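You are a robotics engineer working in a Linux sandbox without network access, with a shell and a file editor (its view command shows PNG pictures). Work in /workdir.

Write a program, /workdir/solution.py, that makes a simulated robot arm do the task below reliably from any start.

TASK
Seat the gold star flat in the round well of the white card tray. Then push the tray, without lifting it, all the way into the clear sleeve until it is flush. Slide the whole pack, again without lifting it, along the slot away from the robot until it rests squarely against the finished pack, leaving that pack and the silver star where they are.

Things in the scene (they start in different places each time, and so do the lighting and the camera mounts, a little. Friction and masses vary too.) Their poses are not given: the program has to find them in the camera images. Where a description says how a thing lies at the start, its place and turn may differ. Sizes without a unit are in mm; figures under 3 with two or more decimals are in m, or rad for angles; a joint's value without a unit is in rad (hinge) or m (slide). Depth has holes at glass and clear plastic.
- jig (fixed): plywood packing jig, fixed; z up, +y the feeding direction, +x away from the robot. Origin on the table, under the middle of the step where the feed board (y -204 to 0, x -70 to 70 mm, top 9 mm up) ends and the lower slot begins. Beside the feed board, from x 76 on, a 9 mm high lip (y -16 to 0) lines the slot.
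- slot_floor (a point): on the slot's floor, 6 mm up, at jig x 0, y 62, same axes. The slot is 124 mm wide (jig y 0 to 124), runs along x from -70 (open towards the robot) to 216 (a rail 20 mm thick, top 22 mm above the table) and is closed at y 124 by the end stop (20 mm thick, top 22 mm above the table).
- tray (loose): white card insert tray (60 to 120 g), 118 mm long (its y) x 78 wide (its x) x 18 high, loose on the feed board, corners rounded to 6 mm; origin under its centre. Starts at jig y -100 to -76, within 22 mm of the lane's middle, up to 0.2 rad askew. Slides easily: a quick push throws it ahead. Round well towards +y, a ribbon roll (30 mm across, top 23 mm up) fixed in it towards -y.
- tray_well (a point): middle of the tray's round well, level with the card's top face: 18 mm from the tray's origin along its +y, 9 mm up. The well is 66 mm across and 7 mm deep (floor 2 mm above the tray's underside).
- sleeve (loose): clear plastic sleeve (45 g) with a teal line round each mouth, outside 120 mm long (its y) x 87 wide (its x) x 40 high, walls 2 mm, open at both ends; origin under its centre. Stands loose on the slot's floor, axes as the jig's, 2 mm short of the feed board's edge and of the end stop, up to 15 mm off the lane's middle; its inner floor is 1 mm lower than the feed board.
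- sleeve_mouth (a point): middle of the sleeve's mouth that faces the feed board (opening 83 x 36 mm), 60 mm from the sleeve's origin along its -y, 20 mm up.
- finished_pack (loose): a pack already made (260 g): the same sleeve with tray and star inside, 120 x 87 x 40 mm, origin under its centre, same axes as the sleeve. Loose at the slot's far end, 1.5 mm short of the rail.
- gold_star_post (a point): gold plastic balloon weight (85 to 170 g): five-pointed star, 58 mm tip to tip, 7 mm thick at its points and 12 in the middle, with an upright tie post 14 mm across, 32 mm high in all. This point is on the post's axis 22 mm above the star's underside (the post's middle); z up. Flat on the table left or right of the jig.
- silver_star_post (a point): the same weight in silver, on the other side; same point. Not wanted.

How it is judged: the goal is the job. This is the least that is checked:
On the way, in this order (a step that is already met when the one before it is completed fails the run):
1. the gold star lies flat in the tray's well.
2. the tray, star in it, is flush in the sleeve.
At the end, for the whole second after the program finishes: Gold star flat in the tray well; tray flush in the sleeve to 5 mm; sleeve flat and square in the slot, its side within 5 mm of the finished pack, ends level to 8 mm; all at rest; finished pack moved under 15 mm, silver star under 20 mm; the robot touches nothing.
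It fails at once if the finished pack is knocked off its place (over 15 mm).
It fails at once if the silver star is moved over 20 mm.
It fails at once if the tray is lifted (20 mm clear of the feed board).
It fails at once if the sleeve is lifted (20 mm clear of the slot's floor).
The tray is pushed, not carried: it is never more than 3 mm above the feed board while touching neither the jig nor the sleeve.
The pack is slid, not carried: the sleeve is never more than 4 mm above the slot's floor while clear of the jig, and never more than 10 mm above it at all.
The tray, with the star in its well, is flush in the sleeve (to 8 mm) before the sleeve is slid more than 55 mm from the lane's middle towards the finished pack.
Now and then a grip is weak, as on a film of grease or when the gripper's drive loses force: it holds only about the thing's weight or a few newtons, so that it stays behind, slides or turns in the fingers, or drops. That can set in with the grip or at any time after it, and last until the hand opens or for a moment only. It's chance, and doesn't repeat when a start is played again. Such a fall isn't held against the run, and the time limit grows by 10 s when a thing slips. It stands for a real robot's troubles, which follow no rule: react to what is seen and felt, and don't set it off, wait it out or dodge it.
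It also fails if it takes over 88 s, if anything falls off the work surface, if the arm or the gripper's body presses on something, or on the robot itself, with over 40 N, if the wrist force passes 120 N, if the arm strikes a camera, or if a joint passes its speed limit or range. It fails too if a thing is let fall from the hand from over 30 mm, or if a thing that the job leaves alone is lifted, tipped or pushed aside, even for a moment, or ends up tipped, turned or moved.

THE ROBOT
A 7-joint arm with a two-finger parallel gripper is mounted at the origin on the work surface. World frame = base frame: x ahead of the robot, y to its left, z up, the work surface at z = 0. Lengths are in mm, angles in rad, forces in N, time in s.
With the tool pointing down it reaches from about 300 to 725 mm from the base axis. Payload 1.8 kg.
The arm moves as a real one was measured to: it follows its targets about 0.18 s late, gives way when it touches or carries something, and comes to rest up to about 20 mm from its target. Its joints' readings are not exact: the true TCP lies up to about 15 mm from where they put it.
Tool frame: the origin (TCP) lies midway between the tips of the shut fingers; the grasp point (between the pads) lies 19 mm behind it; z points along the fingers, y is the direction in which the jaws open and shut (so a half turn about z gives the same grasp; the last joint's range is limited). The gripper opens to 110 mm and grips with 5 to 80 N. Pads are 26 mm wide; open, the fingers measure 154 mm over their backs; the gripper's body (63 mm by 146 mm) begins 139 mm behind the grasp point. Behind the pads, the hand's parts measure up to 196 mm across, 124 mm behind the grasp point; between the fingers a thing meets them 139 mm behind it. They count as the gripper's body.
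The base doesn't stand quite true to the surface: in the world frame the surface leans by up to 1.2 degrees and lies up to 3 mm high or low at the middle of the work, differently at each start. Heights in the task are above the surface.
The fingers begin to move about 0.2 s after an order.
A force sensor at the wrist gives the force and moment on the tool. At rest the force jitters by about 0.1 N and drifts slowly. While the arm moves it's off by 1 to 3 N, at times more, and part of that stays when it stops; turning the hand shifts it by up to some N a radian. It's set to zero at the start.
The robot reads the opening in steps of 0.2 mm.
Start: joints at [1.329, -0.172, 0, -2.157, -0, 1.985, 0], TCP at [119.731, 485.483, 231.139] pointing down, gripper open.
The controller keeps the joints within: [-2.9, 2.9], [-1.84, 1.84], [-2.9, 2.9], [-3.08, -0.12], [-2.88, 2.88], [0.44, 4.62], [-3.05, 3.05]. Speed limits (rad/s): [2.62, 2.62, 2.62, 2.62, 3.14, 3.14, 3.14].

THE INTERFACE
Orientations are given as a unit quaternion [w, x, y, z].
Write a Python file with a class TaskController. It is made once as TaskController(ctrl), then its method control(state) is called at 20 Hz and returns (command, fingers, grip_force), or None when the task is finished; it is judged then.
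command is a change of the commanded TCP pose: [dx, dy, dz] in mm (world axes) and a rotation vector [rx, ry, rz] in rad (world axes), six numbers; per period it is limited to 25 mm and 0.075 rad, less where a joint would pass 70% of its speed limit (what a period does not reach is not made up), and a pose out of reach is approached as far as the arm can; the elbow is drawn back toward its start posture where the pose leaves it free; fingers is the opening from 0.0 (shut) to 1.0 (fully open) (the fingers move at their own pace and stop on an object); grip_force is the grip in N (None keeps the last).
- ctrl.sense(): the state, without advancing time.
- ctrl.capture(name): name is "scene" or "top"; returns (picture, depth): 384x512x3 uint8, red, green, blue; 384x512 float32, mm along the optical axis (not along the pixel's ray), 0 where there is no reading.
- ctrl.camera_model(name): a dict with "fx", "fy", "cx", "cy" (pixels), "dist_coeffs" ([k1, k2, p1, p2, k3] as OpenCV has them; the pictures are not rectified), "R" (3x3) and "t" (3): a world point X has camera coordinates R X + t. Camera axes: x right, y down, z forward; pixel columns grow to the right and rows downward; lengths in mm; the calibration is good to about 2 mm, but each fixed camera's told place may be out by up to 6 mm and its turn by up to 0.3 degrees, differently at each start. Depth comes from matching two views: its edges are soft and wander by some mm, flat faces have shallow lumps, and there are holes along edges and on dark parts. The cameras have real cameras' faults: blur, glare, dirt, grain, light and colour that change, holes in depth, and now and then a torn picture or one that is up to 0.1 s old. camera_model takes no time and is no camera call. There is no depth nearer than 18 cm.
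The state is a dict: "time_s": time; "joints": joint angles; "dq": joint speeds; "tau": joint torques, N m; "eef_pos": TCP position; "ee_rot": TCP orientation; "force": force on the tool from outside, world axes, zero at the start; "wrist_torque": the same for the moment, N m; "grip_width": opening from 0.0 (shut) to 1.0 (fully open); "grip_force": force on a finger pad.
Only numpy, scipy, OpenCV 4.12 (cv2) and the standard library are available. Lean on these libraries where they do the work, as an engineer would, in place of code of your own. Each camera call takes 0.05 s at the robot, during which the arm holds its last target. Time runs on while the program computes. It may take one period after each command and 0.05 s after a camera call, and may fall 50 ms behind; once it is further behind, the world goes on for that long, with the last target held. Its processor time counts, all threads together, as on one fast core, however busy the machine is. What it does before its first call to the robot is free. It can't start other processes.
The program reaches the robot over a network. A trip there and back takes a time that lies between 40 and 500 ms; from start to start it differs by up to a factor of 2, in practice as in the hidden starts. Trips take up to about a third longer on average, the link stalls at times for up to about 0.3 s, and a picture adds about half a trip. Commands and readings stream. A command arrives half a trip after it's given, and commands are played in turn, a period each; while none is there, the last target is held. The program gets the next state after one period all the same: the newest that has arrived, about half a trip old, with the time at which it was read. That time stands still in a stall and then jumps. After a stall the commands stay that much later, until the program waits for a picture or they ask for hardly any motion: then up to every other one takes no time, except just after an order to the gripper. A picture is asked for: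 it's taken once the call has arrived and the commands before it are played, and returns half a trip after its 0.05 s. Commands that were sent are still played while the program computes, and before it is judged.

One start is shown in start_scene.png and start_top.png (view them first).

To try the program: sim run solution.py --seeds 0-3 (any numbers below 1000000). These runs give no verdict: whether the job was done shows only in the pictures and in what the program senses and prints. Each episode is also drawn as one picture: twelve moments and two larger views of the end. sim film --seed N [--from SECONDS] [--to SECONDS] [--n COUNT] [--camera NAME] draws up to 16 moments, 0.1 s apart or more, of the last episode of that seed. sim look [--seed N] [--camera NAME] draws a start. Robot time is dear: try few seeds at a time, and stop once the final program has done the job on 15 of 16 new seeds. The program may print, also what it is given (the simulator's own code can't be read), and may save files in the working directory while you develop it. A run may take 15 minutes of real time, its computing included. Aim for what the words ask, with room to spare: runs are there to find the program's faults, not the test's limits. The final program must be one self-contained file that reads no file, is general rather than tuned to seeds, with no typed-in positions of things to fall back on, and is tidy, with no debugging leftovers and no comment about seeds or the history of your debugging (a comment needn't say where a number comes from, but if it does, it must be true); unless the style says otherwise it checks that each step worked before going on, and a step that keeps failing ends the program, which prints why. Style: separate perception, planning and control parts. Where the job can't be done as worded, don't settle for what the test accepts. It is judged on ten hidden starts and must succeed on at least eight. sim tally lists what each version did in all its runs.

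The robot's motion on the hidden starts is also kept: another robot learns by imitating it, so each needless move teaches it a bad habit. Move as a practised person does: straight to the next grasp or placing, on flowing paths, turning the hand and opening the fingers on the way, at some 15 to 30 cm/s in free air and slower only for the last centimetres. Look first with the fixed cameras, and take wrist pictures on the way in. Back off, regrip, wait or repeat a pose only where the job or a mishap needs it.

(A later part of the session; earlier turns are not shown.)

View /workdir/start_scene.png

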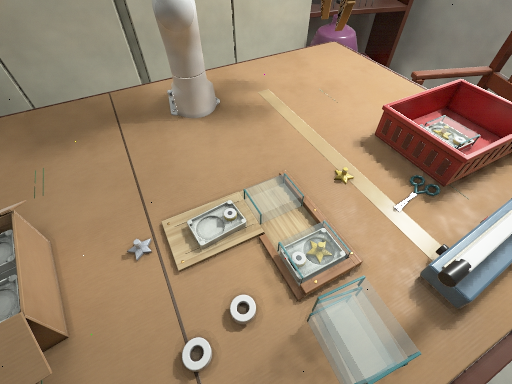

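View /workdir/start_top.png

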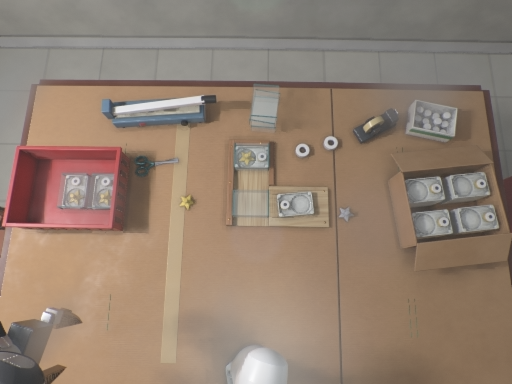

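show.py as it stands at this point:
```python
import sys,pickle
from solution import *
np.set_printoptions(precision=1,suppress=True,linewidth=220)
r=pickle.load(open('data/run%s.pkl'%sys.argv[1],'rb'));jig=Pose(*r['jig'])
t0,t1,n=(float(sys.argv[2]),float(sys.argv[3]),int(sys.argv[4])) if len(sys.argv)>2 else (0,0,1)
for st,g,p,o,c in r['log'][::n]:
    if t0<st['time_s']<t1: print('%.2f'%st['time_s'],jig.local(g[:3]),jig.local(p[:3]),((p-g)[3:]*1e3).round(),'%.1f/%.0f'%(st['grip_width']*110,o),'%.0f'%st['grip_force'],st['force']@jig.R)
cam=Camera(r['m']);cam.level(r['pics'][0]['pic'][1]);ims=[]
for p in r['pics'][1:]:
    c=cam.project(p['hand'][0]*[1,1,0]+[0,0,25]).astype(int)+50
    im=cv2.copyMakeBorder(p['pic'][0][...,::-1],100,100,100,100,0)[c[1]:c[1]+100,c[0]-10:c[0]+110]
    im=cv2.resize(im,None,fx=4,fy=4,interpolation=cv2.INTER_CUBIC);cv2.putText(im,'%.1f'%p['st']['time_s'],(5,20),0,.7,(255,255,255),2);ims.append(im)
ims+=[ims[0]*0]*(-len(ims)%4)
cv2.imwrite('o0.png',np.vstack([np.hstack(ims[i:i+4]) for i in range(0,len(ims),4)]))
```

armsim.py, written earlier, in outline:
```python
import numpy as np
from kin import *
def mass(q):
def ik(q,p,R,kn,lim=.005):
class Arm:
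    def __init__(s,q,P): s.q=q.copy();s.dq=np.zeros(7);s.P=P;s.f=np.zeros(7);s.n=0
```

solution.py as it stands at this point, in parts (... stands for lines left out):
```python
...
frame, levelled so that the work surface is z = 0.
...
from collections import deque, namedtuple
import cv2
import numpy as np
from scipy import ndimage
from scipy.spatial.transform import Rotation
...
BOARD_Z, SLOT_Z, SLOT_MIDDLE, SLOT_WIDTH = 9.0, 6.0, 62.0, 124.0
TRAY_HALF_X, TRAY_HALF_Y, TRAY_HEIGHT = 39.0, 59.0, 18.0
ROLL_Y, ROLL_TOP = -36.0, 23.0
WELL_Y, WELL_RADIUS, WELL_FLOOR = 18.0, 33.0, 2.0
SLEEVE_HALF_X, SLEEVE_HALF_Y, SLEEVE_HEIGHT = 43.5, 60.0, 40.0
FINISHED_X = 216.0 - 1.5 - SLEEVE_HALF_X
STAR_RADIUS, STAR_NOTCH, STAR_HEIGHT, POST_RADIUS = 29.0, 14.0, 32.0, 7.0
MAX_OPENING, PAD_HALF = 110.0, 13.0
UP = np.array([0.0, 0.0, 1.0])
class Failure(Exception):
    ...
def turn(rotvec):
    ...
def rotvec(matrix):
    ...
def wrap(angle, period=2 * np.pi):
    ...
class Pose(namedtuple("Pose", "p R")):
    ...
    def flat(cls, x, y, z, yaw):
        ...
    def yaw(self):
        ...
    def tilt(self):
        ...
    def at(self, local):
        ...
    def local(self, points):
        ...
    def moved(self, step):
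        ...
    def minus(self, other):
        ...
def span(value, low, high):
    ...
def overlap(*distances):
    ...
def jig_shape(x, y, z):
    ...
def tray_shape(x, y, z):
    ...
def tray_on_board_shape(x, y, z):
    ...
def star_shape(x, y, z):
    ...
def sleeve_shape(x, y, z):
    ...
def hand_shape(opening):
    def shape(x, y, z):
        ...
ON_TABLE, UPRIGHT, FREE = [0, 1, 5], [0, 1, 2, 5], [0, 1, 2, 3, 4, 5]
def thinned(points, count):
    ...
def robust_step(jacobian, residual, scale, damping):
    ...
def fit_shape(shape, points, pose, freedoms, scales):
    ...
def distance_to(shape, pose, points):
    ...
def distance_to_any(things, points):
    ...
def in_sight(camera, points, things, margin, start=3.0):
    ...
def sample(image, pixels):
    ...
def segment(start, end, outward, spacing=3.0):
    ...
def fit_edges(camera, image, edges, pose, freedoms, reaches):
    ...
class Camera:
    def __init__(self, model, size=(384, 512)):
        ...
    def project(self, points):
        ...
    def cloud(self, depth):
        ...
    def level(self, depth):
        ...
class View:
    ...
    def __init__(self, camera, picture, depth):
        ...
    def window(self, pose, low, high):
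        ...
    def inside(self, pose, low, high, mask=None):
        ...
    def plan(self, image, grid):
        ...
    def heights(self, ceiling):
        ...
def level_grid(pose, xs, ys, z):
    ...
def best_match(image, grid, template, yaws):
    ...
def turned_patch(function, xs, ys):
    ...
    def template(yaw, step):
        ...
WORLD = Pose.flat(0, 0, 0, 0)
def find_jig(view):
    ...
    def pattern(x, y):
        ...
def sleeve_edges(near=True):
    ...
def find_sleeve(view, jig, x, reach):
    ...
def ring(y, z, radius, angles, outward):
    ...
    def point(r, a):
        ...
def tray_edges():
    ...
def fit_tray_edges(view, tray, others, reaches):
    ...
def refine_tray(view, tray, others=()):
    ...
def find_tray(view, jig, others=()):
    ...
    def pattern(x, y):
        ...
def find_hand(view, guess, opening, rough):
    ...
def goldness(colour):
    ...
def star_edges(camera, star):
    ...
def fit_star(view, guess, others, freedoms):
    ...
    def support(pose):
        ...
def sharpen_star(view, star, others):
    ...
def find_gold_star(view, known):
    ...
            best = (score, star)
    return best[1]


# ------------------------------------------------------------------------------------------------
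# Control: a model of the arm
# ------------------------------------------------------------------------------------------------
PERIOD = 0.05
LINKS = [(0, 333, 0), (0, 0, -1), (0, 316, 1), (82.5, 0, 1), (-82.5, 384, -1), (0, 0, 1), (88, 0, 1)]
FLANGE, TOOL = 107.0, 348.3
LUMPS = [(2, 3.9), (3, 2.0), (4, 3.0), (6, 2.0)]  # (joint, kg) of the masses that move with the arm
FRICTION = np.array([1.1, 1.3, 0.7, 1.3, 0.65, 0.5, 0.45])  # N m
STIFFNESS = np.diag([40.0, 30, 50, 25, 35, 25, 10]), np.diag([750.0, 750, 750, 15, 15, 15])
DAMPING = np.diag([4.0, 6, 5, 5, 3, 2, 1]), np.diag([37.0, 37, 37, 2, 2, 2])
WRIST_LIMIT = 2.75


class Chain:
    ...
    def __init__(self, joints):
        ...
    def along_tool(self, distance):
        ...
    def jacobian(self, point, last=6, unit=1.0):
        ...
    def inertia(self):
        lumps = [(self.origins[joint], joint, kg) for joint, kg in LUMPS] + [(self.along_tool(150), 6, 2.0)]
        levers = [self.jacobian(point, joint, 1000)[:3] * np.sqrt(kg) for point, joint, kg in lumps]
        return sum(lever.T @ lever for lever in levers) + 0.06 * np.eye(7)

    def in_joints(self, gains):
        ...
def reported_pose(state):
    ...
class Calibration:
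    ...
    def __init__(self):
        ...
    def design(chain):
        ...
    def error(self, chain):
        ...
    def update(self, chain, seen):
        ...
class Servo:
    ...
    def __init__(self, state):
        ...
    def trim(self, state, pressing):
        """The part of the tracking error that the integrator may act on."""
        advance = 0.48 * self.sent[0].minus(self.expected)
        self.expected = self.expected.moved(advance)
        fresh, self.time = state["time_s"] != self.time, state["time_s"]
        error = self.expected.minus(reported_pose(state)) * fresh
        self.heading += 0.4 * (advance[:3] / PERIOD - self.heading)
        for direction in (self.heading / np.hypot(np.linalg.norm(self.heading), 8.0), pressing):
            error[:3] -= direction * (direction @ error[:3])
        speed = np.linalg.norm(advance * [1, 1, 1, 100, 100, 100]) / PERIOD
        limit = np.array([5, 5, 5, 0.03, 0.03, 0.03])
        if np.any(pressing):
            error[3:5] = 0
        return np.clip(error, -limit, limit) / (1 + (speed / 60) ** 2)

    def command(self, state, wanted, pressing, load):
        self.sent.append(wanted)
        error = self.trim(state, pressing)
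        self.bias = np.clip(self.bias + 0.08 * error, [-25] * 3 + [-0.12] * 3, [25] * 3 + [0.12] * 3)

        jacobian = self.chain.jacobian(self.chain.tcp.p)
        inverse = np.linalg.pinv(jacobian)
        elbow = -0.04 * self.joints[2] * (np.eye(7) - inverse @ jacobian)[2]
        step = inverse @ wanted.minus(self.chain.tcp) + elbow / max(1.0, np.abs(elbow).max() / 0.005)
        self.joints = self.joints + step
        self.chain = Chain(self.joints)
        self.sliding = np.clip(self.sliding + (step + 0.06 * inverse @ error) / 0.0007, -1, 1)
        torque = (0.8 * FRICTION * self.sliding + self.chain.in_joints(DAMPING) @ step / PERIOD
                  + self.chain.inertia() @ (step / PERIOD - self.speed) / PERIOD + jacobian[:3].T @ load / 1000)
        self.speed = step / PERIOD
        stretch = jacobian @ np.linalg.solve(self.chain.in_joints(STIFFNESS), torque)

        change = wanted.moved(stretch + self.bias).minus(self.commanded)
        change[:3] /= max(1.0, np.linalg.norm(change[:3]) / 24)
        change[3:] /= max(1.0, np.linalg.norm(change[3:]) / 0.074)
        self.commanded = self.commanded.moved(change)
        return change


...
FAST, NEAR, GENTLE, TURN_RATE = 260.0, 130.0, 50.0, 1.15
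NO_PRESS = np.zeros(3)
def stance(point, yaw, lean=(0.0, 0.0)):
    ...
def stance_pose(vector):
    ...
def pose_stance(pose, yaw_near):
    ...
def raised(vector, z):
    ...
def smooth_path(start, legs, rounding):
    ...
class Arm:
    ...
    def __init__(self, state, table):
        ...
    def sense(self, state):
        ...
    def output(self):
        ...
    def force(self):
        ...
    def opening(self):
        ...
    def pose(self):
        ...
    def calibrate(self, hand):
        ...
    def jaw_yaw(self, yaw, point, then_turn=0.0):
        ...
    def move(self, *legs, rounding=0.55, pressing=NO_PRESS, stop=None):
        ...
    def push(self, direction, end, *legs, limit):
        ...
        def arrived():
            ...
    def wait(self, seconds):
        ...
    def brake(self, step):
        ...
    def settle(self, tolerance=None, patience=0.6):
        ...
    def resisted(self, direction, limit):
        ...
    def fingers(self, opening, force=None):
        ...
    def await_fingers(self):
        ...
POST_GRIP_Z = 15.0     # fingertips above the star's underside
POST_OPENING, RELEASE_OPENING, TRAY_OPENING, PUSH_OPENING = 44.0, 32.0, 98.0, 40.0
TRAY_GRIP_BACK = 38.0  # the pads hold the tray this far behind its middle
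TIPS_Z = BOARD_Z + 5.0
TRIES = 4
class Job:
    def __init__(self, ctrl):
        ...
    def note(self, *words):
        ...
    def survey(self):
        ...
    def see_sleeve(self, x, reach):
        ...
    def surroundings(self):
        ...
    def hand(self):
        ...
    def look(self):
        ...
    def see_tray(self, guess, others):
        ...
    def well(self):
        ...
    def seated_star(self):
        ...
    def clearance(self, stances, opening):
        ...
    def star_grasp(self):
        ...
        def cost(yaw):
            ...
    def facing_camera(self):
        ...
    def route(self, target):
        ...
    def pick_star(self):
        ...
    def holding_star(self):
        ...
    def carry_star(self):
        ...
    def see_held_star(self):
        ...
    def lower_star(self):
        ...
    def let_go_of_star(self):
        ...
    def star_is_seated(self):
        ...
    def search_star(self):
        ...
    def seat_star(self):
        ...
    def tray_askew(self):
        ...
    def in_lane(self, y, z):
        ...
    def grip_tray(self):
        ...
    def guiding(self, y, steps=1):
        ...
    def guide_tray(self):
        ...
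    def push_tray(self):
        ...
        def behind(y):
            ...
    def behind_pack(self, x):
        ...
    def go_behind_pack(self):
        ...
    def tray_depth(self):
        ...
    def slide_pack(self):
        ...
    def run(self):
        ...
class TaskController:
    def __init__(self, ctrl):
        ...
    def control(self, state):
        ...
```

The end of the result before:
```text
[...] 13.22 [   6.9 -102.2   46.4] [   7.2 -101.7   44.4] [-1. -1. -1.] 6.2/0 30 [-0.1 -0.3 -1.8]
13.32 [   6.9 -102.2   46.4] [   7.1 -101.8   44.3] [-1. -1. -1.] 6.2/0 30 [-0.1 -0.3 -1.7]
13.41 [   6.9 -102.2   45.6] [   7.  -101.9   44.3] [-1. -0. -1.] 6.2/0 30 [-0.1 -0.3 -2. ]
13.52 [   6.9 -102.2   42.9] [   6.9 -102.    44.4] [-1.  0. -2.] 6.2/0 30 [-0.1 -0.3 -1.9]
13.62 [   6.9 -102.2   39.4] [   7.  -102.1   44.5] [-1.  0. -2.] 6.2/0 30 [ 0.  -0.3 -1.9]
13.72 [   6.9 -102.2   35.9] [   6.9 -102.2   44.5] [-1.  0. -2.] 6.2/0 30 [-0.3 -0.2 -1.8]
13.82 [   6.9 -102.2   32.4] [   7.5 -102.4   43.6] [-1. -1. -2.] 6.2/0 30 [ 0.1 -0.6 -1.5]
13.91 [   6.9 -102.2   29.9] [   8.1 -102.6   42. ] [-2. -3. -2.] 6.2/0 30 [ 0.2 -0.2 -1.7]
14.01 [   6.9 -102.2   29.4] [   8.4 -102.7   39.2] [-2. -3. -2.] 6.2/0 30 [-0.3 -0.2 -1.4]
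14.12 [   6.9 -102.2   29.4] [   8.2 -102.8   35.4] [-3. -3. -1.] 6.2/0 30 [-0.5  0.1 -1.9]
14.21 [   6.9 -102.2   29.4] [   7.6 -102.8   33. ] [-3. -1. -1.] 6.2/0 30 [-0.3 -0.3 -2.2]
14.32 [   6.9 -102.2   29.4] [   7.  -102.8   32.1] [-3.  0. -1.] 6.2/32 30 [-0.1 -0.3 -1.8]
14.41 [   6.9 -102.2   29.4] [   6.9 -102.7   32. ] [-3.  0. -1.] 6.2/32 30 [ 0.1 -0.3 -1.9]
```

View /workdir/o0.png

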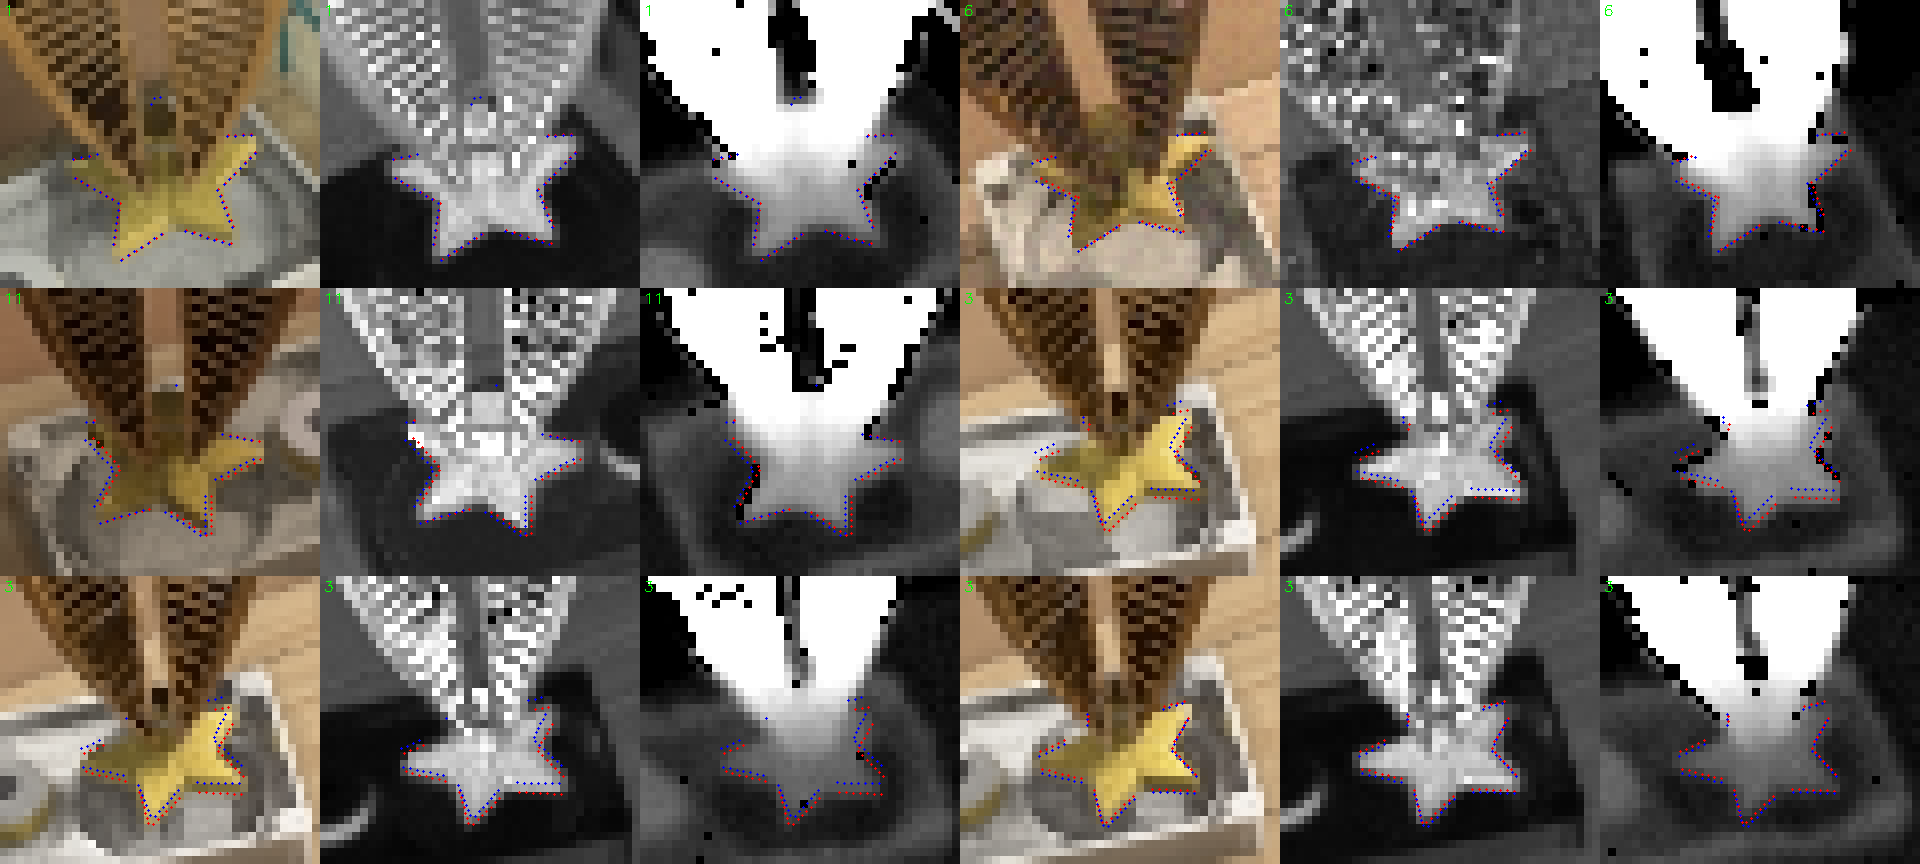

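```bash
cd /workdir; cat > t6.py <<'E'
import sys,pickle
from solution import *
np.set_printoptions(precision=0,suppress=True,linewidth=220)
r=pickle.load(open('data/run3.pkl','rb'));cam=Camera(r['m']);cam.level(r['pics'][0]['pic'][1])
for p in r['pics'][2:5]:
    v=View(cam,*p['pic']);h=Pose(*p['hand']);o=cam.project(h.at([0,0,10])).astype(int);print(p['st']['time_s'],h.p)
    print((v.points[...,2]*v.valid)[o[1]-5:o[1]+12,o[0]-14:o[0]+15].astype(int))
E
python3 t6.py; python3 show.py 3 3.5 8 2
```

```text
7.6417 [441. -47.  52.]
[[ 8  8 11 10 13 16 17 22 37 58 70 75 74 72 73 69  0  0 72 72 70 71 66  0 35 26 25 26 23]
 [13 14 13 16 18 23 22 23 27 38 56 68 71 70 71 70 65 66 69 65 67 68 59  0 30 27 25 24 22]
 [21 22 22 21 23 23 22 24 22 26  0  0 68 68 66 66 65 65 63 63 62 60 52 44 36 31 26 22 20]
 [23 22 22 22 21 20 19 19 20 20 21  0 55 63 63 63 60 61 61 61 59 54 47 42 39 32 27 19 20]
 [20 20 18 19 18 18 18 20 18 17 18 24  0 57 62 59 56 55 57 57 56 52 44 40 37  0 23 17 18]
 [19 18 16 15 19 18 18 16 16 18 18 23 36 49 56 57 52 52 51 52 51 47 43 41 36 30 18 17 19]
 [16 17 18 18 18 17 17 16 19 18  0 28 39 44 48 50 50 50 48 47 46 43 40 39  0 23 17 17 16]
 [16 16 14 17 18 16 17 20  0  0 31 37 40 43 45 46 45 44 45 43 43 40 41 39  0 21 15 17 18]
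 [16 17 15 16 16 17  0  0 27 34 39 38 40 41 40 42 42 43 40 40 40 41 41 39 38  0 17 14 18]
 [15 15 17 16 16 17 16 26 32 36 37 40 38 39 40 40 41 40 41 39 40 39 42 41 37 33  0 18 15]
 [15 16 17 15 16 14 13 17  0 33 36 37 37 38 38 39 42 40 40 39 38 38 39 40 41 38 32 20 17]
 [ 0 15 16 15 13 11 10 11 14 23 29 28 28 32 36 39 41 41 41 37 37 37 36 37 37 36 31 19 17]
 [20 16 14 14 14  9 10  9  9 11 15 13 15 22 30 38 39 39 39 33 31 29 30 31 31 30 27 13 15]
 [21 17 16 14 13 12 11 10 11 10 12 10 13 17 27 36 38 35 32 22 18 17 18 19 17 16 16 14 14]
 [23 19 15 13 13 10  9 10  9 10 11 11 12 13 20 30 33 28 20 13 10 12 12 10 11 12 11 11 14]
 [23 20 17 15 13 13  8  8 10 10 10  9 12 11 16 22 23 18 10 12 11  0 12 10 11 10 11 13 16]
 [23 17 19 17 17 12 10 10 11 10 11 10 12 13 14 14 14 13 12 11 11 12 10 12 10 11 13 15 21]]
10.0583 [434. -46.  44.]
[[10 11  9 10 13 22 38 57 68 68 65 64 63 65 56 55 62 64 64 64 63 53 30 23 26 23 25 21 11]
 [14 13 13 14 16 22 28 43 58 63 64 60 62 62 57 57 60 61 61 60 56 36 21 20 20 23 24 22 14]
 [20 21 21 20 22 25 24 33 48 57 61 59 59 57 55 55 56 54 55 56 51 32 22 19 21 22 20 20 20]
 [22 22 21 23 21 21 21 22 31 43 53 56 54 54 54 52 52 51 49 49 43 34 29 23 17 19 19 18 20]
 [22 21 19 21 19 17 18 19 22 27 41 47 52 50 49 48 48 49 48 43 37 32 29 25 19 16 17 16 19]
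 [18 18 17 19 19 18 19 20 19 20 30 38 46 47 45 45 45 46 45 41 36 32 30 25 19 18 15 16 18]
 [16 16 16 16 17 18 18 19 19 22 27 33 40 44 43 42 43 43 43 38 32 30 29 24 17 15 16 16 17]
 [14 16 16 18 18 18 20 23 25 29 31 33 35 39 41 40 39 39 38 35 31 30 26 21 14 12 14 16 16]
 [15 16 17 16 18 20 24 27 29 30 30 31 32 34 36 35 36 35 33 31 30 30  0 16 11 11 10 15 17]
 [14 14 16 17 17 22 26 26 29 31 30 30 31 30 33 31 32 30 31 31 30 30 26 17 13 10 12 12 15]
 [15 15 17 17 16 20 21 23 24 28 28 28 31 31 32 31 31 29 30 29 29 29 26 22 16 11 10 12 15]
 [ 0 16 15 16 14 14 15 15 19 22 22 26 30 30 30 30 28 30 28 28 28 29 28 24 20 14 10 13 15]
 [22 16 13 15 13 10 12 12 14 15 16 18 27 30 30 30 30 29 27 27 26 26 26 25 21 13 10 12 15]
 [23 18 17 14 12  9 10 11 11 11 11 14 24 28 29 31 29 23 20 19 21 20 19 17 16 12 10 11 16]
 [25 20 16 14 11 11 11 10 10 10 11 10 20 26 28  0 23 18 13 12 12 11 11 10 13 10 11 14 16]
 [25 21 17 16 13  9 10  9  8 10 12 12 15 22 23 21 16 13 13 11 10 10  9  8 10 11 11 13 19]
 [23 19 19 14 15 11 12  9 10 10 10 11 16 21 19 14 12 10 11 10 11 11  8 10 10 10 11 17 19]]
12.5167 [439. -48.  43.]
[[21 22 22 21 22 27  0  0 62 65 65 62 62 63 57  0 57 57 60 59 57  0  0 25 19 19 23 21 19]
 [22 22 21 21 23 21 23 30  0 57 61 61 59 59 56 53 53 54 57 56 53 41 27 21 19 18 16 17 20]
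 [20 21 19 20 18 18 19 21 26  0 52 57 56 56 55 53 52 54 54 54 47 37 27 22 23 18 19 17 18]
 [20 19 17 18 17 19 18 18 18 24  0 49 52 52 51 50 50 51 51 49  0 35 30 27 24 20 19 15 18]
 [17 18 17 15 16 16 18 16 17 15 22 41 49 51 49 48 46 50 49 46 40 31 28 27 23 17 15 17 18]
 [14 16 15 15 17 16 17 16 14 14 16 27 42 48 46 44 43 45 45 41 34 31 28 24 18 12 14 15 18]
 [14 15 14 15 17 17 16 13 14 14 21 28 37 44 43 40 39 40 37 34 32 29 27 19 13 12 13 15 16]
 [13 14 16 16 16 17 15 16 20 24 29 31 33 36 39 37 35 34 32 31 31 29 25 16 11 12 11 12 15]
 [15 15 17 17 15 20 23 25 27 28 30 30 30 32 33 33 33 32 31 31 29 30 25 17 12 10 11 13 13]
 [16 14 14 15 16 20 24 25 28 28 28 29 29 30 31 31 32 30 30 29 32 28 28 21 15 10 11 11 15]
 [21 16 16 14 14 15 19 21 20 24 24 26 28 30 30 30 31 29 29 29 29 29 27 26 19 14 11 11 13]
 [23 16 15 12 10 10 14 14 15 16 20 22 26 30 30 30 30 27 27 27 27 25 27 25 22 16 13 12 12]
 [26 21 15 14 10 10 11 12 11 11 13 14 20 25 29 31 29 24 21 22 22 22 22 21 22 20 13 12 14]
 [25 18 17 15 10 11  9 12 12 11 10 11 16 22 29 28 26 19 16 14 13 16 15 13 14 15 11 12 15]
 [26 20 19 15 12 10  9 11 11 10 11 12 15 22 27 23 19 17 12 10 11 11 12 11 11 10 11 13 18]
 [21 17 16 16 15 13 11 10 12 11 11 12 16 21 21 16 14 11 10  9  9 10 10 11 10 11 12 16 20]
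 [19 18 16 17 16 13 11 11 11 12 12 12 13 14 15 14 12 12  9 10  8 10 10 11 13 14 18 21 25]]
3.55 [-41.1 370.4  15. ] [-40.8 370.1  14. ] [ 0. -1. -5.] 44.0/0 0 [-0.1 -0.1  0.1]
3.65 [-41.1 370.4  15. ] [-41.  370.2  13.9] [ 1. -1. -5.] 27.1/0 0 [ 0.  -0.2 -0. ]
3.75 [-41.1 370.4  15. ] [-40.6 369.9  13.9] [ 1. -1. -5.] 10.2/0 30 [-0.1  0.4 -0.1]
3.85 [-41.1 370.4  15.5] [-40.7 370.   13.8] [ 1.  0. -6.] 10.2/0 30 [ 0.3 -0.3  0.4]
3.95 [-41.1 370.4  18.9] [-40.7 370.   13.8] [ 2.  1. -6.] 10.2/0 30 [ 0.2 -0.7  1. ]
4.05 [-41.1 370.4  27.4] [-40.7 370.1  13.9] [ 2.  1. -5.] 10.2/0 30 [ 0.  -0.6 -0.2]
4.15 [-41.1 370.4  41. ] [-40.9 370.2  14.5] [ 1.  2. -4.] 10.2/0 11 [ 0.6 -0.5 -1.8]
4.25 [-41.  369.6  57. ] [-41.4 370.2  18.7] [-1.  4.  0.] 10.0/0 11 [ 0.5 -0.6 -2.2]
4.35 [-40.5 364.4  70.6] [-42.4 370.3  28.5] [-4.  8. 13.] 6.2/0 30 [-0.1 -0.8 -3.3]
4.45 [-39.1 351.5  79.1] [-43.  370.7  43. ] [-5. 11. 40.] 6.2/0 30 [-0.7  0.4 -1.4]
4.55 [-37.  330.8  82.5] [-41.9 369.3  58.7] [-1.  9. 72.] 6.2/0 30 [-0.4  2.1 -1. ]
4.65 [-34.4 305.7  83. ] [-38.4 362.   71.5] [ 6.  3. 95.] 6.2/0 30 [-0.   1.8 -0.3]
4.75 [-31.7 279.9  83. ] [-34.8 345.   78.8] [  9.  -0. 105.] 6.2/0 30 [ 0.2  1.4 -0.9]
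4.85 [-29. 254.  83.] [-31.  320.3  81.6] [  8.  -1. 105.] 6.2/0 30 [-0.3  1.5 -3.2]
4.95 [-26.3 228.2  83. ] [-27.2 292.9  81.9] [  6.  -1. 104.] 6.2/0 30 [-1.2  0.3 -2. ]
5.05 [-23.6 202.3  83. ] [-24.2 265.7  81.5] [  4.  -0. 104.] 6.2/0 30 [ 0.3 -1.  -2.4]
5.15 [-20.9 176.4  83. ] [-21.8 239.1  81. ] [  2.   1. 104.] 6.2/0 30 [ 0.5 -0.2 -1.5]
5.25 [-18.2 150.6  83. ] [-19.6 212.9  80.7] [  1.   2. 104.] 6.2/0 30 [ 0.6 -1.9 -1.4]
5.35 [-15.5 124.7  83. ] [-17.5 186.9  80.6] [  0.   2. 105.] 6.2/0 30 [ 1.   0.1 -1.2]
5.44 [-12.8  98.9  83. ] [-15.4 162.9  80.7] [ -0.   3. 109.] 6.2/0 30 [ 0.1 -0.4 -0.7]
5.55 [-10.1  73.   83. ] [-13.  134.8  80.7] [ -1.   4. 106.] 6.2/0 30 [ 1.1 -0.8 -2.8]
5.65 [-7.4 47.2 83. ] [-10.8 109.   80.8] [ -1.   5. 105.] 6.2/0 30 [ 0.5  0.  -0.7]
5.75 [-4.7 21.3 83. ] [-8.7 83.4 80.7] [ -2.   5. 102.] 6.2/0 30 [ 0.6  0.5 -1.1]
5.85 [-2.  -4.6 83. ] [-6.5 57.8 80.6] [-2.  6. 99.] 6.2/0 30 [-0.4 -0.2 -1.6]
5.95 [  0.7 -30.4  83. ] [-4.2 32.4 80.5] [-2.  7. 99.] 6.2/0 30 [ 0.2  0.1 -1.6]
6.05 [  3.4 -55.7  82.7] [-1.8  6.9 80.3] [-2.  7. 98.] 6.2/0 30 [-0.9 -1.  -1. ]
6.15 [  5.7 -77.5  80.7] [  0.1 -18.3  80. ] [-1.  8. 91.] 6.2/0 30 [-0.4 -1.  -2.3]
6.25 [  7.2 -92.   75. ] [  1.3 -43.   79.8] [ 1.  8. 72.] 6.2/0 30 [-0.8  0.5 -1.4]
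6.35 [  7.9 -98.6  66.4] [  2.3 -66.2  79.1] [ 1.  9. 44.] 6.2/0 30 [-0.2  0.2 -2. ]
6.45 [   8.  -100.    58.3] [  3.5 -84.7  76. ] [-2.  7. 20.] 6.2/0 30 [ 0.3 -2.2 -1.1]
6.55 [   8.  -100.1   53.6] [  5.1 -94.9  69.5] [-3.  4.  7.] 6.2/0 30 [-0.5 -1.4 -1.8]
6.65 [   8.  -100.1   52.1] [  7.  -98.3  61.6] [-3.  0.  5.] 6.2/0 30 [ 0.4 -0.1 -2.4]
6.75 [   8.  -100.1   52. ] [  6.8 -98.7  55.1] [-4.  1.  6.] 6.2/0 30 [ 0.5  0.2 -2.3]
6.85 [   8.  -100.1   52. ] [  5.9 -98.5  51.9] [-5.  4.  6.] 6.2/0 30 [-0.3 -0.1 -2.6]
6.95 [   8.  -100.1   52. ] [  5.5 -98.5  51.3] [-6.  5.  6.] 6.2/0 30 [-0.2  0.  -2.1]
7.05 [   8.  -100.1   52. ] [  5.5 -98.7  51.4] [-5.  5.  6.] 6.2/0 30 [-0.  -0.1 -1.7]
7.15 [   8.  -100.1   52. ] [  5.6 -99.   51.6] [-5.  5.  5.] 6.2/0 30 [ 0.2 -0.2 -2. ]
7.25 [   8.  -100.1   52. ] [  5.6 -99.3  51.7] [-4.  5.  4.] 6.2/0 30 [ 0.2 -0.3 -1.9]
7.32 [   8.  -100.1   52. ] [  5.6 -99.4  51.7] [-3.  4.  4.] 6.2/0 30 [-0.2 -0.2 -1.9]
7.68 [ 10.4 -98.3  53.8] [  8.  -97.9  53.7] [-1.  5.  1.] 6.2/0 30 [-0.3 -0.1 -1.6]
7.79 [  9.5 -98.6  52.6] [  8.  -97.8  53.6] [-1.  5.  1.] 6.2/0 30 [-0.1 -0.2 -2. ]
7.89 [  7.7 -99.1  50. ] [  8.1 -97.8  53.6] [-1.  5.  1.] 6.2/0 30 [-0.2 -0.1 -1.7]
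7.98 [  5.4 -99.7  46.8] [  9.1 -98.   53.4] [-1.  2.  1.] 6.2/0 30 [-0.2 -0.2 -1.4]
```

```bash
cd /workdir; cat > t7.py <<'E'
import sys,pickle
from solution import *
np.set_printoptions(precision=1,suppress=True,linewidth=220)
D={}
for sd in sys.argv[1:]:
  r=pickle.load(open('data/run%s.pkl'%sd,'rb'));cam=Camera(r['m']);T=cam.level(r['pics'][0]['pic'][1]);D[sd]=[]
  for i,p in enumerate(r['pics'][1:]):
    w=p['st']['grip_width']*110;v=View(cam,*p['pic']);h=find_hand(v,Pose(*p['hand']),w,True)
    if h is None: continue
    ch=Chain(p['st']['joints']);e=Pose(T.at(h.p),T.R@h.R).minus(ch.tcp);D[sd].append((ch,e,p['st']))
    print(sd,ch.tcp.p,'%.2f'%np.arctan2(h.R[1,1],h.R[0,1]),'%.0f'%w,e[:3],e[3:]*1e3, p['st']['force'])
pickle.dump(D,open('data/cal.pkl','wb'))
E
python3 t7.py 1 3 6 11
```

```text
1 [ 575.4 -323.9   46.1] -1.05 44 [ 1.3  9.9 -9.4] [ 18.2   0.7 -11.2] [-0.4 -0.3  0.1]
1 [530.1 -79.9  55.6] -1.95 10 [-4.9  8.2 -7.6] [ 16.5  23.7 -10. ] [-0.6  0.1 -1.6]
1 [534.4 -79.9  61.5] -1.94 32 [-4.3  9.6 -7.4] [22.9 21.1 -9.9] [-0.4  0.  -0. ]
1 [ 538.9 -127.4   20.1] -3.04 76 [-2.4  8.2 -7.1] [ 24.5  20.1 -11.5] [-0.8 -1.9  2.5]
1 [450.7  47.7  20.8] -1.47 50 [-6.6  4.9 -6.6] [ 28.3  24.5 -11.3] [-0.2  0.   0.2]
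1 [537.4  50.3  74. ] -1.46 50 [-6.8  6.2 -7.4] [29.9 26.1 -5.5] [-0.4  0.1  0.2]
3 [380.8 418.8  47.5] -1.06 44 [-10.3  -3.6  -8.4] [-10.6  27.8 -21.2] [-0.1 -0.2 -0.1]
3 [450.1 -50.3  53. ] -1.89 6 [-7.9  5.4 -4.8] [-0.5 28.8 -6.8] [-0.2 -0.3 -1.9]
3 [442.1 -52.2  43. ] -1.89 6 [-7.9  4.5 -5. ] [ 0.8 26.5 -7. ] [-0.2 -0.1 -1.8]
3 [446.8 -53.6  42. ] -1.89 6 [-7.3  7.5 -5.8] [11.  25.9 -8.6] [-0.1 -0.4 -1.9]
3 [449.4 -55.7  57.2] -1.89 32 [-7.5  4.6 -5. ] [-5.1 26.8 -5.2] [ 0.  -0.2 -0.5]
3 [434.1 -61.7  15.7] -3.12 76 [-4.4  6.5 -4.8] [ 15.2  26.1 -14.7] [ 1.4 -1.4  1.7]
3 [427.7 -58.   15.6] -3.11 76 [-4.2  6.7 -5.1] [12.8 20.8 -9. ] [ 1.6 -1.4  1.5]
3 [356.2 118.2  13.6] -1.55 50 [-8.7  2.3 -5.9] [16.1 23.9 -1.8] [ 0.1 -0.1 -0.1]
3 [448.6 113.2  71.1] -1.54 50 [-8.8  5.3 -6.2] [23.8 25.2 -7.6] [0.1 0.  0. ]
6 [400.3 273.7  61.1] -1.06 44 [-9.6  0.6 -1.8] [10.4 33.3 -9.7] [ 0.1 -0.   0.1]
6 [ 435.5 -147.1   58.3] -1.69 10 [-3.1 10.9 -2.2] [27.2 17.9 -6.2] [ 0.  -0.4 -1.3]
6 [ 439.7 -150.5   62.2] -1.69 32 [-2.7  8.9 -2. ] [15.1 17.2 -1.3] [ 0.2 -0.4  0.2]
6 [ 467.9 -175.8   21.2] 3.11 76 [ 0.8 10.2 -2.1] [40.  12.4  0.4] [ 0.3 -2.7  2.1]
6 [403.1  18.2  23. ] -1.59 50 [-5.4  4.6 -2.3] [15.4 20.1 -5.8] [ 0.3 -0.2  0.5]
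6 [468.2   8.6  77.4] -1.60 50 [-5.5  7.9 -2.5] [28.2 20.3 -5.3] [ 0.4 -0.2  0.3]
11 [364.5 258.2  47.7] -1.05 44 [-12.2  -3.1  -4.3] [ 6.8 31.1 -5.1] [-0.4 -0.   0. ]
11 [503.7 -25.4  51.3] -1.95 10 [-10.1   3.1  -5.5] [12.5 23.2 -5.3] [-0.4  0.2 -1.5]
11 [502.  -25.5  57.5] -1.94 32 [-10.1   4.3  -5.3] [10.3 27.3 -2.3] [ 0.1  0.5 -0.1]
11 [498.9   2.5  17.6] 3.04 76 [-7.   3.6 -5. ] [ 20.8  18.5 -10.9] [ 0.7 -1.4  2.9]
11 [446.2 189.8  14.3] -1.69 50 [-12.6  -1.   -5.7] [15.6 26.9 -3.7] [-0.3  0.2  0.4]
11 [539.1 174.7  70.8] -1.67 50 [-12.9   3.   -6.4] [27.9 28.6 -0. ] [-0.3  0.1  0.1]
```

```bash
cd /workdir; cat > t8.py <<'E'
import sys,pickle
from solution import *
np.set_printoptions(precision=1,suppress=True,linewidth=220)
D=pickle.load(open('data/cal.pkl','rb'))
def des(ch,st):
    R=ch.tcp.R;A=Calibration.design(ch)[:,:13]
    return np.c_[A,np.r_[R[:,:2],np.zeros((3,2))],ch.jacobian(ch.tcp.p)@np.diag(st['tau']/30)[:,[1,3]],np.r_[np.cross(R[:,:2].T,R[:,2]*240).T,R[:,:2]]]
W=1/np.array([1,1,.7,.008,.005,.004])
for name,s in dict(base=[0]*6,tool=[3,3,0,0,0,0],sag=[0,0,.01,.01,0,0],tilt=[0,0,0,0,.01,.01],all=[3,3,.01,.01,.01,.01]).items():
  S=np.array([.008]*7+[4]*3+[.004]*3+s);res=[];print(name)
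  for sd,L in D.items():
    A=np.vstack([des(c,st)*W[:,None] for c,e,st in L])*S;y=np.concatenate([e*W for c,e,st in L])
    x=np.linalg.solve(A.T@A+np.eye(len(S)),A.T@y);res.append((y-A@x).reshape(-1,6)/W)
    if name in('tool','all'): print(sd,x*S*np.where(S<.1,1e3,1))
  print(np.sqrt((np.vstack(res)**2).mean(0))*[1,1,1,1e3,1e3,1e3])
E
python3 t8.py
cat > fit.py <<'E'
import sys,pickle,functools
from armsim import *
from scipy.optimize import least_squares
np.set_printoptions(precision=3,suppress=True,linewidth=220)
r=pickle.load(open('data/run%s.pkl'%sys.argv[1],'rb'));L=[l for l in r['log'] if l[4] is not None and l[0]['time_s']<float(sys.argv[2])]
L[0]=(r['pics'][0]['st'],)+L[0][1:]
pt=[p['st']['time_s'] for p in r['pics']]
t=np.array([l[0]['time_s'] for l in L]);tc=t.copy()
for i in range(len(t)):
    for x in pt[1:]:
        if i+1<len(t) and t[i]<x<=t[i+1]: tc[i]=min(x,t[i+1]-.01)
qm=np.array([l[0]['joints'] for l in L]);held=np.array([3<l[0]['grip_width']*110<20 and l[2][2]>19 for l in L]);wgt=-np.median([l[0]['force'][2] for l,h in zip(L,held) if h])
con=np.array([l[0]['force'] if (l[0]['force'][2]>1.5 and h) else [0,0,-wgt*h] for l,h in zip(L,held)])
@functools.lru_cache(None)
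def qds(kn,lim):
    q=Q0.copy();p,R,_=fk(q,348.3);o=[]
    for l in L: p=p+l[4][:3];R=Ro.from_rotvec(l[4][3:]).as_matrix()@R;q=ik(q,p,R,kn,lim);o.append(q)
    return np.array(o)
Js=[fk(q,348.3)[2] for q in qm]
def run(x):
    P=dict(F=np.abs(x[:7]),b=x[7:14],B=np.abs(x[22:29]),arm=np.r_[[abs(x[15])]*4,[abs(x[16])]*3],ds=x[17]);a=Arm(qm[0],P);qd=qds(x[19],x[20]/10)
    ts=np.arange(t[0],t[-1]+.01,.01);Qd=np.array([np.interp(ts-x[18],tc,qd[:,j]) for j in range(7)]).T;o=[];f=Qd[0].copy()
    E=np.array([np.interp(ts,t,con[:,j]) for j in range(3)]).T
    for d,e in zip(Qd,E): o.append(a.q);f+=(d-f)*(1-np.exp(-.01/abs(x[21])));a.step(f,ext=e)
    o=np.array(o);return np.array([np.interp(t,ts,o[:,j]) for j in range(7)]).T-qm
x0=np.r_[1.1,1.3,.7,1.3,.65,.5,.45,0,1.5,0,-.8,0,0,0,0,.1,.05,1,.15,.04,.05,.09,[.1]*7]
def f(x):
    e=run(x);return np.r_[e.ravel()*300,np.array([J[:3]@d for J,d in zip(Js,e)]).ravel(),(x-x0)*2]
H=[.03]*18+[.003,.001,.001,.003]+[.05]*7
res=least_squares(f,x0,jac=lambda x:(lambda f0:np.array([(f(x+np.eye(29)[i]*h)-f0)/h for i,h in enumerate(H)]).T)(f(x)),max_nfev=10,loss='soft_l1')
x=res.x;e=run(x);print(sys.argv[1],'F',np.abs(x[:7]),'b',x[7:14],'\n  B',np.abs(x[22:]),x[15:22],'\n  rms',np.sqrt((e**2).mean(0))*1e3,np.sqrt((np.array([J[:3]@d for J,d in zip(Js,e)])**2).mean(0)))
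E
export OMP_NUM_THREADS=1; time (python3 fit.py 1 14.4 & python3 fit.py 6 12.6 & python3 fit.py 11 12.6 & python3 fit.py 3 18; wait)
```

```text
base
[ 1.3  1.   0.4 10.6  3.6  4.1]
tool
1 [ 4.7  5.4  2.5 -5.2 21.5 -7.5  2.   2.  -1.3  0.3  3.5  3.2  1.2 -0.9 -0.7  0.   0.   0.   0. ]
3 [  4.4  11.6  -1.2   0.3  13.1 -10.    2.7   0.4  -0.3   2.2  -2.9   3.6   1.1  -2.6  -1.7   0.    0.    0.    0. ]
6 [  3.8  -1.9   4.6  -7.1  22.9 -13.3  -4.    4.3  -1.6   2.1   1.8   2.2   1.   -1.7  -1.5   0.    0.    0.    0. ]
11 [ 1.1  6.4  4.4 -2.7 21.4 -8.1 -6.5 -2.5 -3.5  2.   1.5  4.9  0.3 -2.3 -1.1  0.   0.   0.   0. ]
[ 0.4  0.9  0.4 10.6  3.6  4.1]
sag
[ 0.9  0.9  0.5 10.5  3.3  4. ]
tilt
[0.5 0.9 0.3 9.9 4.3 3.9]
all
1 [ 4.   5.9  3.5 -4.1 20.8 -4.7  2.5  1.6 -1.1 -0.4  4.6  2.9  1.   0.2 -0.9  2.1 -4.2 -1.2 -3.9]
3 [ 4.2  3.1 -1.1 -1.9  7.8 -9.9  7.  -0.1 -0.   0.8 -2.4  3.3  1.1 -1.6 -1.2 -5.7  2.4  2.6 -5.7]
6 [ 4.1 -3.6  4.8 -5.9 18.4 -8.6  0.   3.9 -1.2  1.5  1.6  1.1  1.  -0.2 -0.3 -0.5 -4.8  4.5 -6.9]
11 [ 1.6  4.9  3.9 -3.1 15.  -5.8 -1.3 -2.7 -3.2  1.4  0.6  3.1  0.4 -0.7  0.1 -1.6 -0.4  5.7 -7.9]
[0.4 0.9 0.4 9.9 3.4 4. ]
11 F [1.1   1.301 0.7   1.3   0.652 0.499 0.45 ] b [ 0.     1.5    0.    -0.802 -0.001  0.001  0.003] 
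  B [0.1 0.1 0.1 0.1 0.1 0.1 0.1] [0.1   0.05  0.999 0.142 0.037 0.054 0.084] 
  rms [ 2.052  3.956  1.637  5.36   4.009  6.885 16.412] [1.891 1.884 1.964]
6 F [1.101 1.306 0.701 1.298 0.661 0.491 0.465] b [ 0.001  1.494  0.001 -0.813 -0.008  0.006  0.023] 
  B [0.1   0.101 0.1   0.1   0.1   0.099 0.1  ] [0.094 0.042 1.004 0.123 0.037 0.071 0.122] 
  rms [17.578 13.41  11.682  9.905  4.443 15.028  4.48 ] [11.182  8.016  6.189]
1 F [1.1   1.301 0.7   1.299 0.651 0.499 0.449] b [ 0.001  1.499 -0.    -0.802  0.001  0.001  0.   ] 
  B [0.1   0.1   0.1   0.1   0.1   0.1   0.099] [0.1   0.05  0.999 0.157 0.045 0.112 0.094] 
  rms [ 7.92   3.828  8.039  5.979  5.941  8.647 18.216] [2.082 2.842 2.437]
3 F [1.128 1.71  0.887 1.325 0.764 0.458 0.45 ] b [ 0.028  1.512  0.073 -1.256 -0.047 -0.029  0.071] 
  B [0.063 0.167 0.104 0.148 0.103 0.045 0.257] [ 0.092 -0.008  0.792  0.15   0.037  0.074  0.099] 
  rms [ 3.981  4.202  3.673  3.095  2.371  3.512 10.768] [1.676 1.364 1.78 ]

real	0m56.472s
user	3m3.029s
sys	0m0.244s
```

```bash
cd /workdir; cat > fric.py <<'E'
import sys,pickle
from armsim import *
np.set_printoptions(precision=2,suppress=True,linewidth=220)
def grav(q):
    T=np.eye(4);ax=[];o=[];G=np.zeros((7,7))
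    for i,((a,d,al),t) in enumerate(zip(DH,q)):
        c,s,ca,sa=np.cos(t),np.sin(t),np.cos(al),np.sin(al)
        T=T@np.array([[c,-s,0,a/1e3],[s*ca,c*ca,-sa,-d*sa/1e3],[s*sa,c*sa,ca,d*ca/1e3],[0,0,0,1]])
        ax.append(T[:3,2]);o.append(T[:3,3]);p=T[:3,3]+T[:3,:3]@COM[i]
        G[:i+1,i]=np.cross(ax,p-np.array(o))[:,2]*9.81*MASS[i]
    return G
for sd in sys.argv[1:]:
    L=[l[0] for l in pickle.load(open('data/run%s.pkl'%sd,'rb'))['log']]
    t=np.array([s['time_s'] for s in L]);k=np.r_[True,np.diff(t)>0];L=[s for s,x in zip(L,k) if x];t=t[k]
    q,dq,tau,F=[np.array([s[n] for s in L]) for n in('joints','dq','tau','force')];dd=np.gradient(dq,t,axis=0)
    G=np.array([grav(x) for x in q]);I=np.array([mass(x)@a for x,a in zip(q,dd)]);X=np.array([fk(x,348.3)[2][:3].T@f/1e3 for x,f in zip(q,F)]);o=[]
    for j in range(7):
        A=np.c_[np.sign(dq[:,j]),dq[:,j],I[:,j],np.ones(len(t)),G[:,j,6],G[:,j,3],np.sin(q[:,6]),np.cos(q[:,6])];y=tau[:,j]-G[:,j].sum(1)+X[:,j]
        m=(np.abs(dq[:,j])>.008)&(np.linalg.norm(F,axis=1)<3);x=np.linalg.solve(A[m].T@A[m]+np.diag([0,.01,.01,0,.1,.1,1,1]),A[m].T@y[m]);o.append(np.r_[x[:3],np.std(y[m]-A[m]@x)])
    print(sd);print(np.array(o).T)
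E
python3 fric.py 1 3 6 11
```

```text
1
[[ 0.7   1.16  0.76  1.03  0.82  0.56  0.5 ]
 [ 0.58 -0.05 -1.29  0.03  0.19  0.17  0.06]
 [ 0.85  0.94  0.74  0.68  1.91 -0.66  3.66]
 [ 0.27  0.33  0.23  0.39  0.16  0.21  0.05]]
3
[[ 0.83  1.18  0.47  0.95  0.76  0.55  0.52]
 [ 0.11  0.38  0.69  0.13  0.56 -0.05  0.05]
 [ 0.66  0.97  0.66  0.71  2.06 -0.6   2.92]
 [ 0.34  0.28  0.26  0.33  0.22  0.17  0.04]]
6
[[ 0.86  1.15  0.68  0.97  0.74  0.57  0.52]
 [ 0.27  0.08  1.12  0.12  0.68 -0.26  0.09]
 [ 0.81  0.94  0.85  0.61  1.86 -0.88  2.85]
 [ 0.25  0.32  0.2   0.35  0.2   0.17  0.05]]
11
[[ 0.74  1.24  0.64  0.96  0.8   0.59  0.52]
 [ 0.96 -0.26  1.55  0.15  0.25 -0.1   0.04]
 [ 0.76  0.87  0.68  0.68  2.74 -0.58  3.64]
 [ 0.24  0.3   0.26  0.35  0.12  0.18  0.04]]
```

```bash
cd /workdir; python3 - <<'E'
s=open('p2_control.py').read()
s=s.replace("[1.1, 1.3, 0.7, 1.3, 0.65, 0.5, 0.45]","[0.85, 1.18, 0.75, 1.0, 0.78, 0.56, 0.51]")
s=s.replace("PERIOD = 0.05\n","PERIOD = 0.05\nC = dict(ki=.08, kp=0, ke=.06, dl=.0007, ff=.95, v0=60, h0=8, hd=.4, kv=0, a=.48, dd=1)\n")
s=s.replace("0.48 *","C['a'] *").replace("+= 0.4 * (advance","+= C['hd'] * (advance").replace(", 8.0), pressing",", C['h0']), pressing").replace("speed / 60","speed / C['v0']").replace("0.08 * error","C['ki'] * error").replace("0.06 * inverse @ error) / 0.0007","C['ke'] * inverse @ error) / C['dl']").replace("0.8 * FRICTION","C['ff'] * FRICTION").replace("+ self.chain.in_joints(DAMPING)","+ C['dd'] * self.chain.in_joints(DAMPING)").replace("stretch + self.bias)","stretch + self.bias + C['kp'] * error)")
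s=s.replace("+ 0.06 * np.eye(7)","+ 0.08 * np.eye(7)")
open('p2_control.py','w').write(s)
E
cat p1_perception.py p2_control.py p3_plan.py > solution.py
cat > tune2.py <<'E'
import armsim as A, solution as S, numpy as np, sys
from solution import stance,raised,Pose
from armsim import Ro,fk,Q0
from multiprocessing import Pool
np.set_printoptions(precision=1,suppress=True,linewidth=220)
B=dict(S.C)
def trial(seed):
    rng=np.random.default_rng(seed);F0=np.array([.85,1.18,.75,1,.78,.56,.51]);b0=np.array([0,1.5,0,-.8,0,0,0]);ph=rng.uniform(0,7,7)
    P=dict(F=F0*rng.uniform(.88,1.12,7),b=b0,B=np.full(7,.1),arm=np.full(7,.08),ds=rng.uniform(.85,1.05));delay=rng.uniform(.125,.165);a=A.Arm(Q0,P)
    def state(t):
        p,R,_=fk(a.q,348.3);return dict(time_s=t,joints=a.q.copy(),dq=a.dq.copy(),eef_pos=p,ee_rot=np.roll(Ro.from_matrix(R).as_quat(),1),force=np.zeros(3),grip_width=1)
    arm=S.Arm(state(0),Pose.flat(0,0,0,0));E=[];ext=np.zeros(3)
    side=rng.choice([-1,1]);X=np.array([rng.uniform(400,580),side*rng.uniform(250,400)]);W=np.array([rng.uniform(450,530),rng.uniform(-150,0)])
    def err(ax): E.append(np.linalg.norm((arm.pose().p-arm.goal[:3])[ax]))
    def watch(ax,g,skip=0):
        m=0
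        for i,_ in enumerate(g):
            yield
            if i>=skip: m=max(m,np.linalg.norm((arm.pose().p-arm.goal[:3])[ax]))
        E.append(m)
    def job():
        yield from arm.move((stance([400,250,150],-.6),260),(stance([*X,55],-1.05),260),rounding=.7);yield from arm.settle();yield from arm.wait(.1)
        g=stance([*(X+rng.normal(size=2)*6),15],-1.05);yield from arm.move((raised(g,35),90),(g,70),rounding=.4);yield from arm.wait(.35);err([0,1]);err([2]);yield from arm.wait(.15)
        ext[2]=-1.3;h=stance([*W,52],-1.9);yield from arm.move((raised(g,80),170),(raised(h,80),260),(h,130));yield from arm.settle(3);err([0,1]);yield from arm.wait(.1)
        d=stance([*(W+rng.normal(size=2)*2),26],-1.9);yield from arm.move((raised(d,40),40),rounding=.4);yield from arm.settle(1.2,.4);err([0,1])
        yield from arm.move((raised(d,23),35),rounding=.25,pressing=S.UP);yield from arm.wait(.05);err([0,1]);yield from arm.wait(.5);ext[2]=0
        yield from arm.move((raised(d,57),130),rounding=.35);yield from arm.wait(.4);err([2])
        g=stance([*(W+[0,-55]),14],-3.1);yield from arm.move((raised(g,57),260),(raised(g,30),130),(g,70),rounding=.45);yield from arm.wait(.35);err([0,1]);err([2]);yield from arm.wait(.15)
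        g=g+[rng.normal()*15,20,0,0,0,.1];yield from arm.move((g,90),rounding=.45,pressing=S.UP);yield from arm.settle(3);err([0])
        g=g+[rng.normal()*1.5,6,0,0,0,0];yield from watch([0],arm.move((g,25),(g+[0,23,0,0,0,0],50),rounding=.35,pressing=S.UP),10);yield from arm.wait(.15)
        yield from watch([0],arm.move((g-[0,23,0,0,0,0],130),rounding=.35));yield from arm.wait(.3);err([1])
        yield from watch([0],arm.move((g+[0,100,0,0,0,0],75),rounding=.35))
    qd=Q0.copy();f=Q0.copy();ts=[-1,0];qds=[Q0,Q0];p,R,_=fk(Q0,348.3);t=0
    for _ in job():
        c=arm.output()[0];p=p+c[:3];R=Ro.from_rotvec(c[3:]).as_matrix()@R;qd=A.ik(qd,p,R,.038,.007);ts.append(t+1e-6);qds.append(qd);T=np.array(ts[-8:]);QD=np.array(qds[-8:])
        P['b']=b0+.3*F0*np.sin(a.q*9+ph)
        for i in range(5):
            d=np.array([np.interp(t+i*.01-delay,T,QD[:,j]) for j in range(7)]);f+=(d-f)*.105;a.step(f,ext=ext)
        t+=.05;arm.sense(state(t))
    return np.r_[E,t]
def ev(v):
    S.C.update(B);S.C.update(v);return np.sqrt(np.mean([trial(s)**2 for s in range(8)],0))
if __name__=='__main__':
    V=eval(sys.argv[1])
    with Pool(4) as p:
        for v,r in zip(V,p.map(ev,V)): print(r,'%.2f'%r[:-1].mean(),v)
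E
export OMP_NUM_THREADS=1; time python3 tune2.py "[{},dict(ff=.8),dict(ff=1.05),dict(ki=.12),dict(kp=.3),dict(kp=.3,ki=.12),dict(kp=.5,ki=.15),dict(v0=150),dict(v0=150,kp=.3,ki=.1),dict(ke=.2),dict(ke=0.02),dict(dl=.0002),dict(h0=30),dict(hd=1),dict(dd=.7),dict(v0=300,kp=.3)]"
```

```text
[ 0.9  1.1  1.7  0.6  0.6  1.4  0.9  1.1  0.8  1.1  0.9  1.1  1.1 18.3] 1.00 {}
[ 0.8  0.8  1.8  0.7  0.8  0.7  1.3  1.5  1.1  1.5  1.2  1.8  1.7 18.4] 1.20 {'ff': 0.8}
[ 0.9  1.3  1.7  0.5  0.5  1.9  0.9  0.9  0.7  0.8  0.7  1.1  0.7 18.3] 0.96 {'ff': 1.05}
[ 0.8  0.8  1.8  0.8  0.6  1.5  1.   0.9  0.8  1.   0.8  1.2  1.1 18.4] 1.02 {'ki': 0.12}
[ 0.6  1.3  1.6  0.5  0.4  1.4  0.8  1.1  0.8  1.   0.8  1.   1.  18.3] 0.96 {'kp': 0.3}
[ 0.6  0.9  2.   0.7  0.7  1.7  0.8  0.9  0.7  1.   0.8  1.2  1.1 18.2] 1.00 {'kp': 0.3, 'ki': 0.12}
[ 0.5  0.9  1.9  0.8  0.6  1.7  0.7  0.9  0.7  1.   0.8  1.3  1.1 18.3] 1.00 {'kp': 0.5, 'ki': 0.15}
[ 0.6  0.9  1.8  0.7  0.6  1.4  0.9  0.9  0.7  1.   0.8  1.1  1.1 18.2] 0.97 {'v0': 150}
[ 0.4  0.8  2.   0.8  0.6  1.7  0.7  0.9  0.6  1.   0.8  1.2  1.  18.3] 0.96 {'v0': 150, 'kp': 0.3, 'ki': 0.1}
[ 0.9  1.1  1.8  0.6  0.6  1.2  1.   1.2  0.8  1.   0.8  1.1  1.1 18.3] 0.99 {'ke': 0.2}
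[ 0.9  1.1  1.7  0.7  0.5  1.5  1.   1.1  0.8  1.2  0.9  1.   1.1 18.3] 1.03 {'ke': 0.02}
[ 0.9  1.   1.7  0.5  0.5  0.9  1.   1.2  0.6  0.9  0.7  1.2  1.  18.3] 0.95 {'dl': 0.0002}
[ 0.9  0.8  1.8  0.6  0.5  1.4  0.9  1.   0.8  1.   0.8  1.   1.1 18.2] 0.97 {'h0': 30}
[ 0.8  1.1  1.7  0.6  0.5  1.4  0.9  1.   0.7  1.   0.8  1.1  1.1 18.3] 0.99 {'hd': 1}
[ 0.8  0.9  1.7  0.5  0.5  0.4  1.1  1.3  1.1  1.1  1.   1.8  1.  18.3] 1.03 {'dd': 0.7}
[ 0.4  0.9  1.9  0.7  0.5  1.6  0.6  1.   0.5  1.   0.8  1.2  1.  18.3] 0.92 {'v0': 300, 'kp': 0.3}

real	0m28.011s
user	1m49.715s
sys	0m0.057s
```

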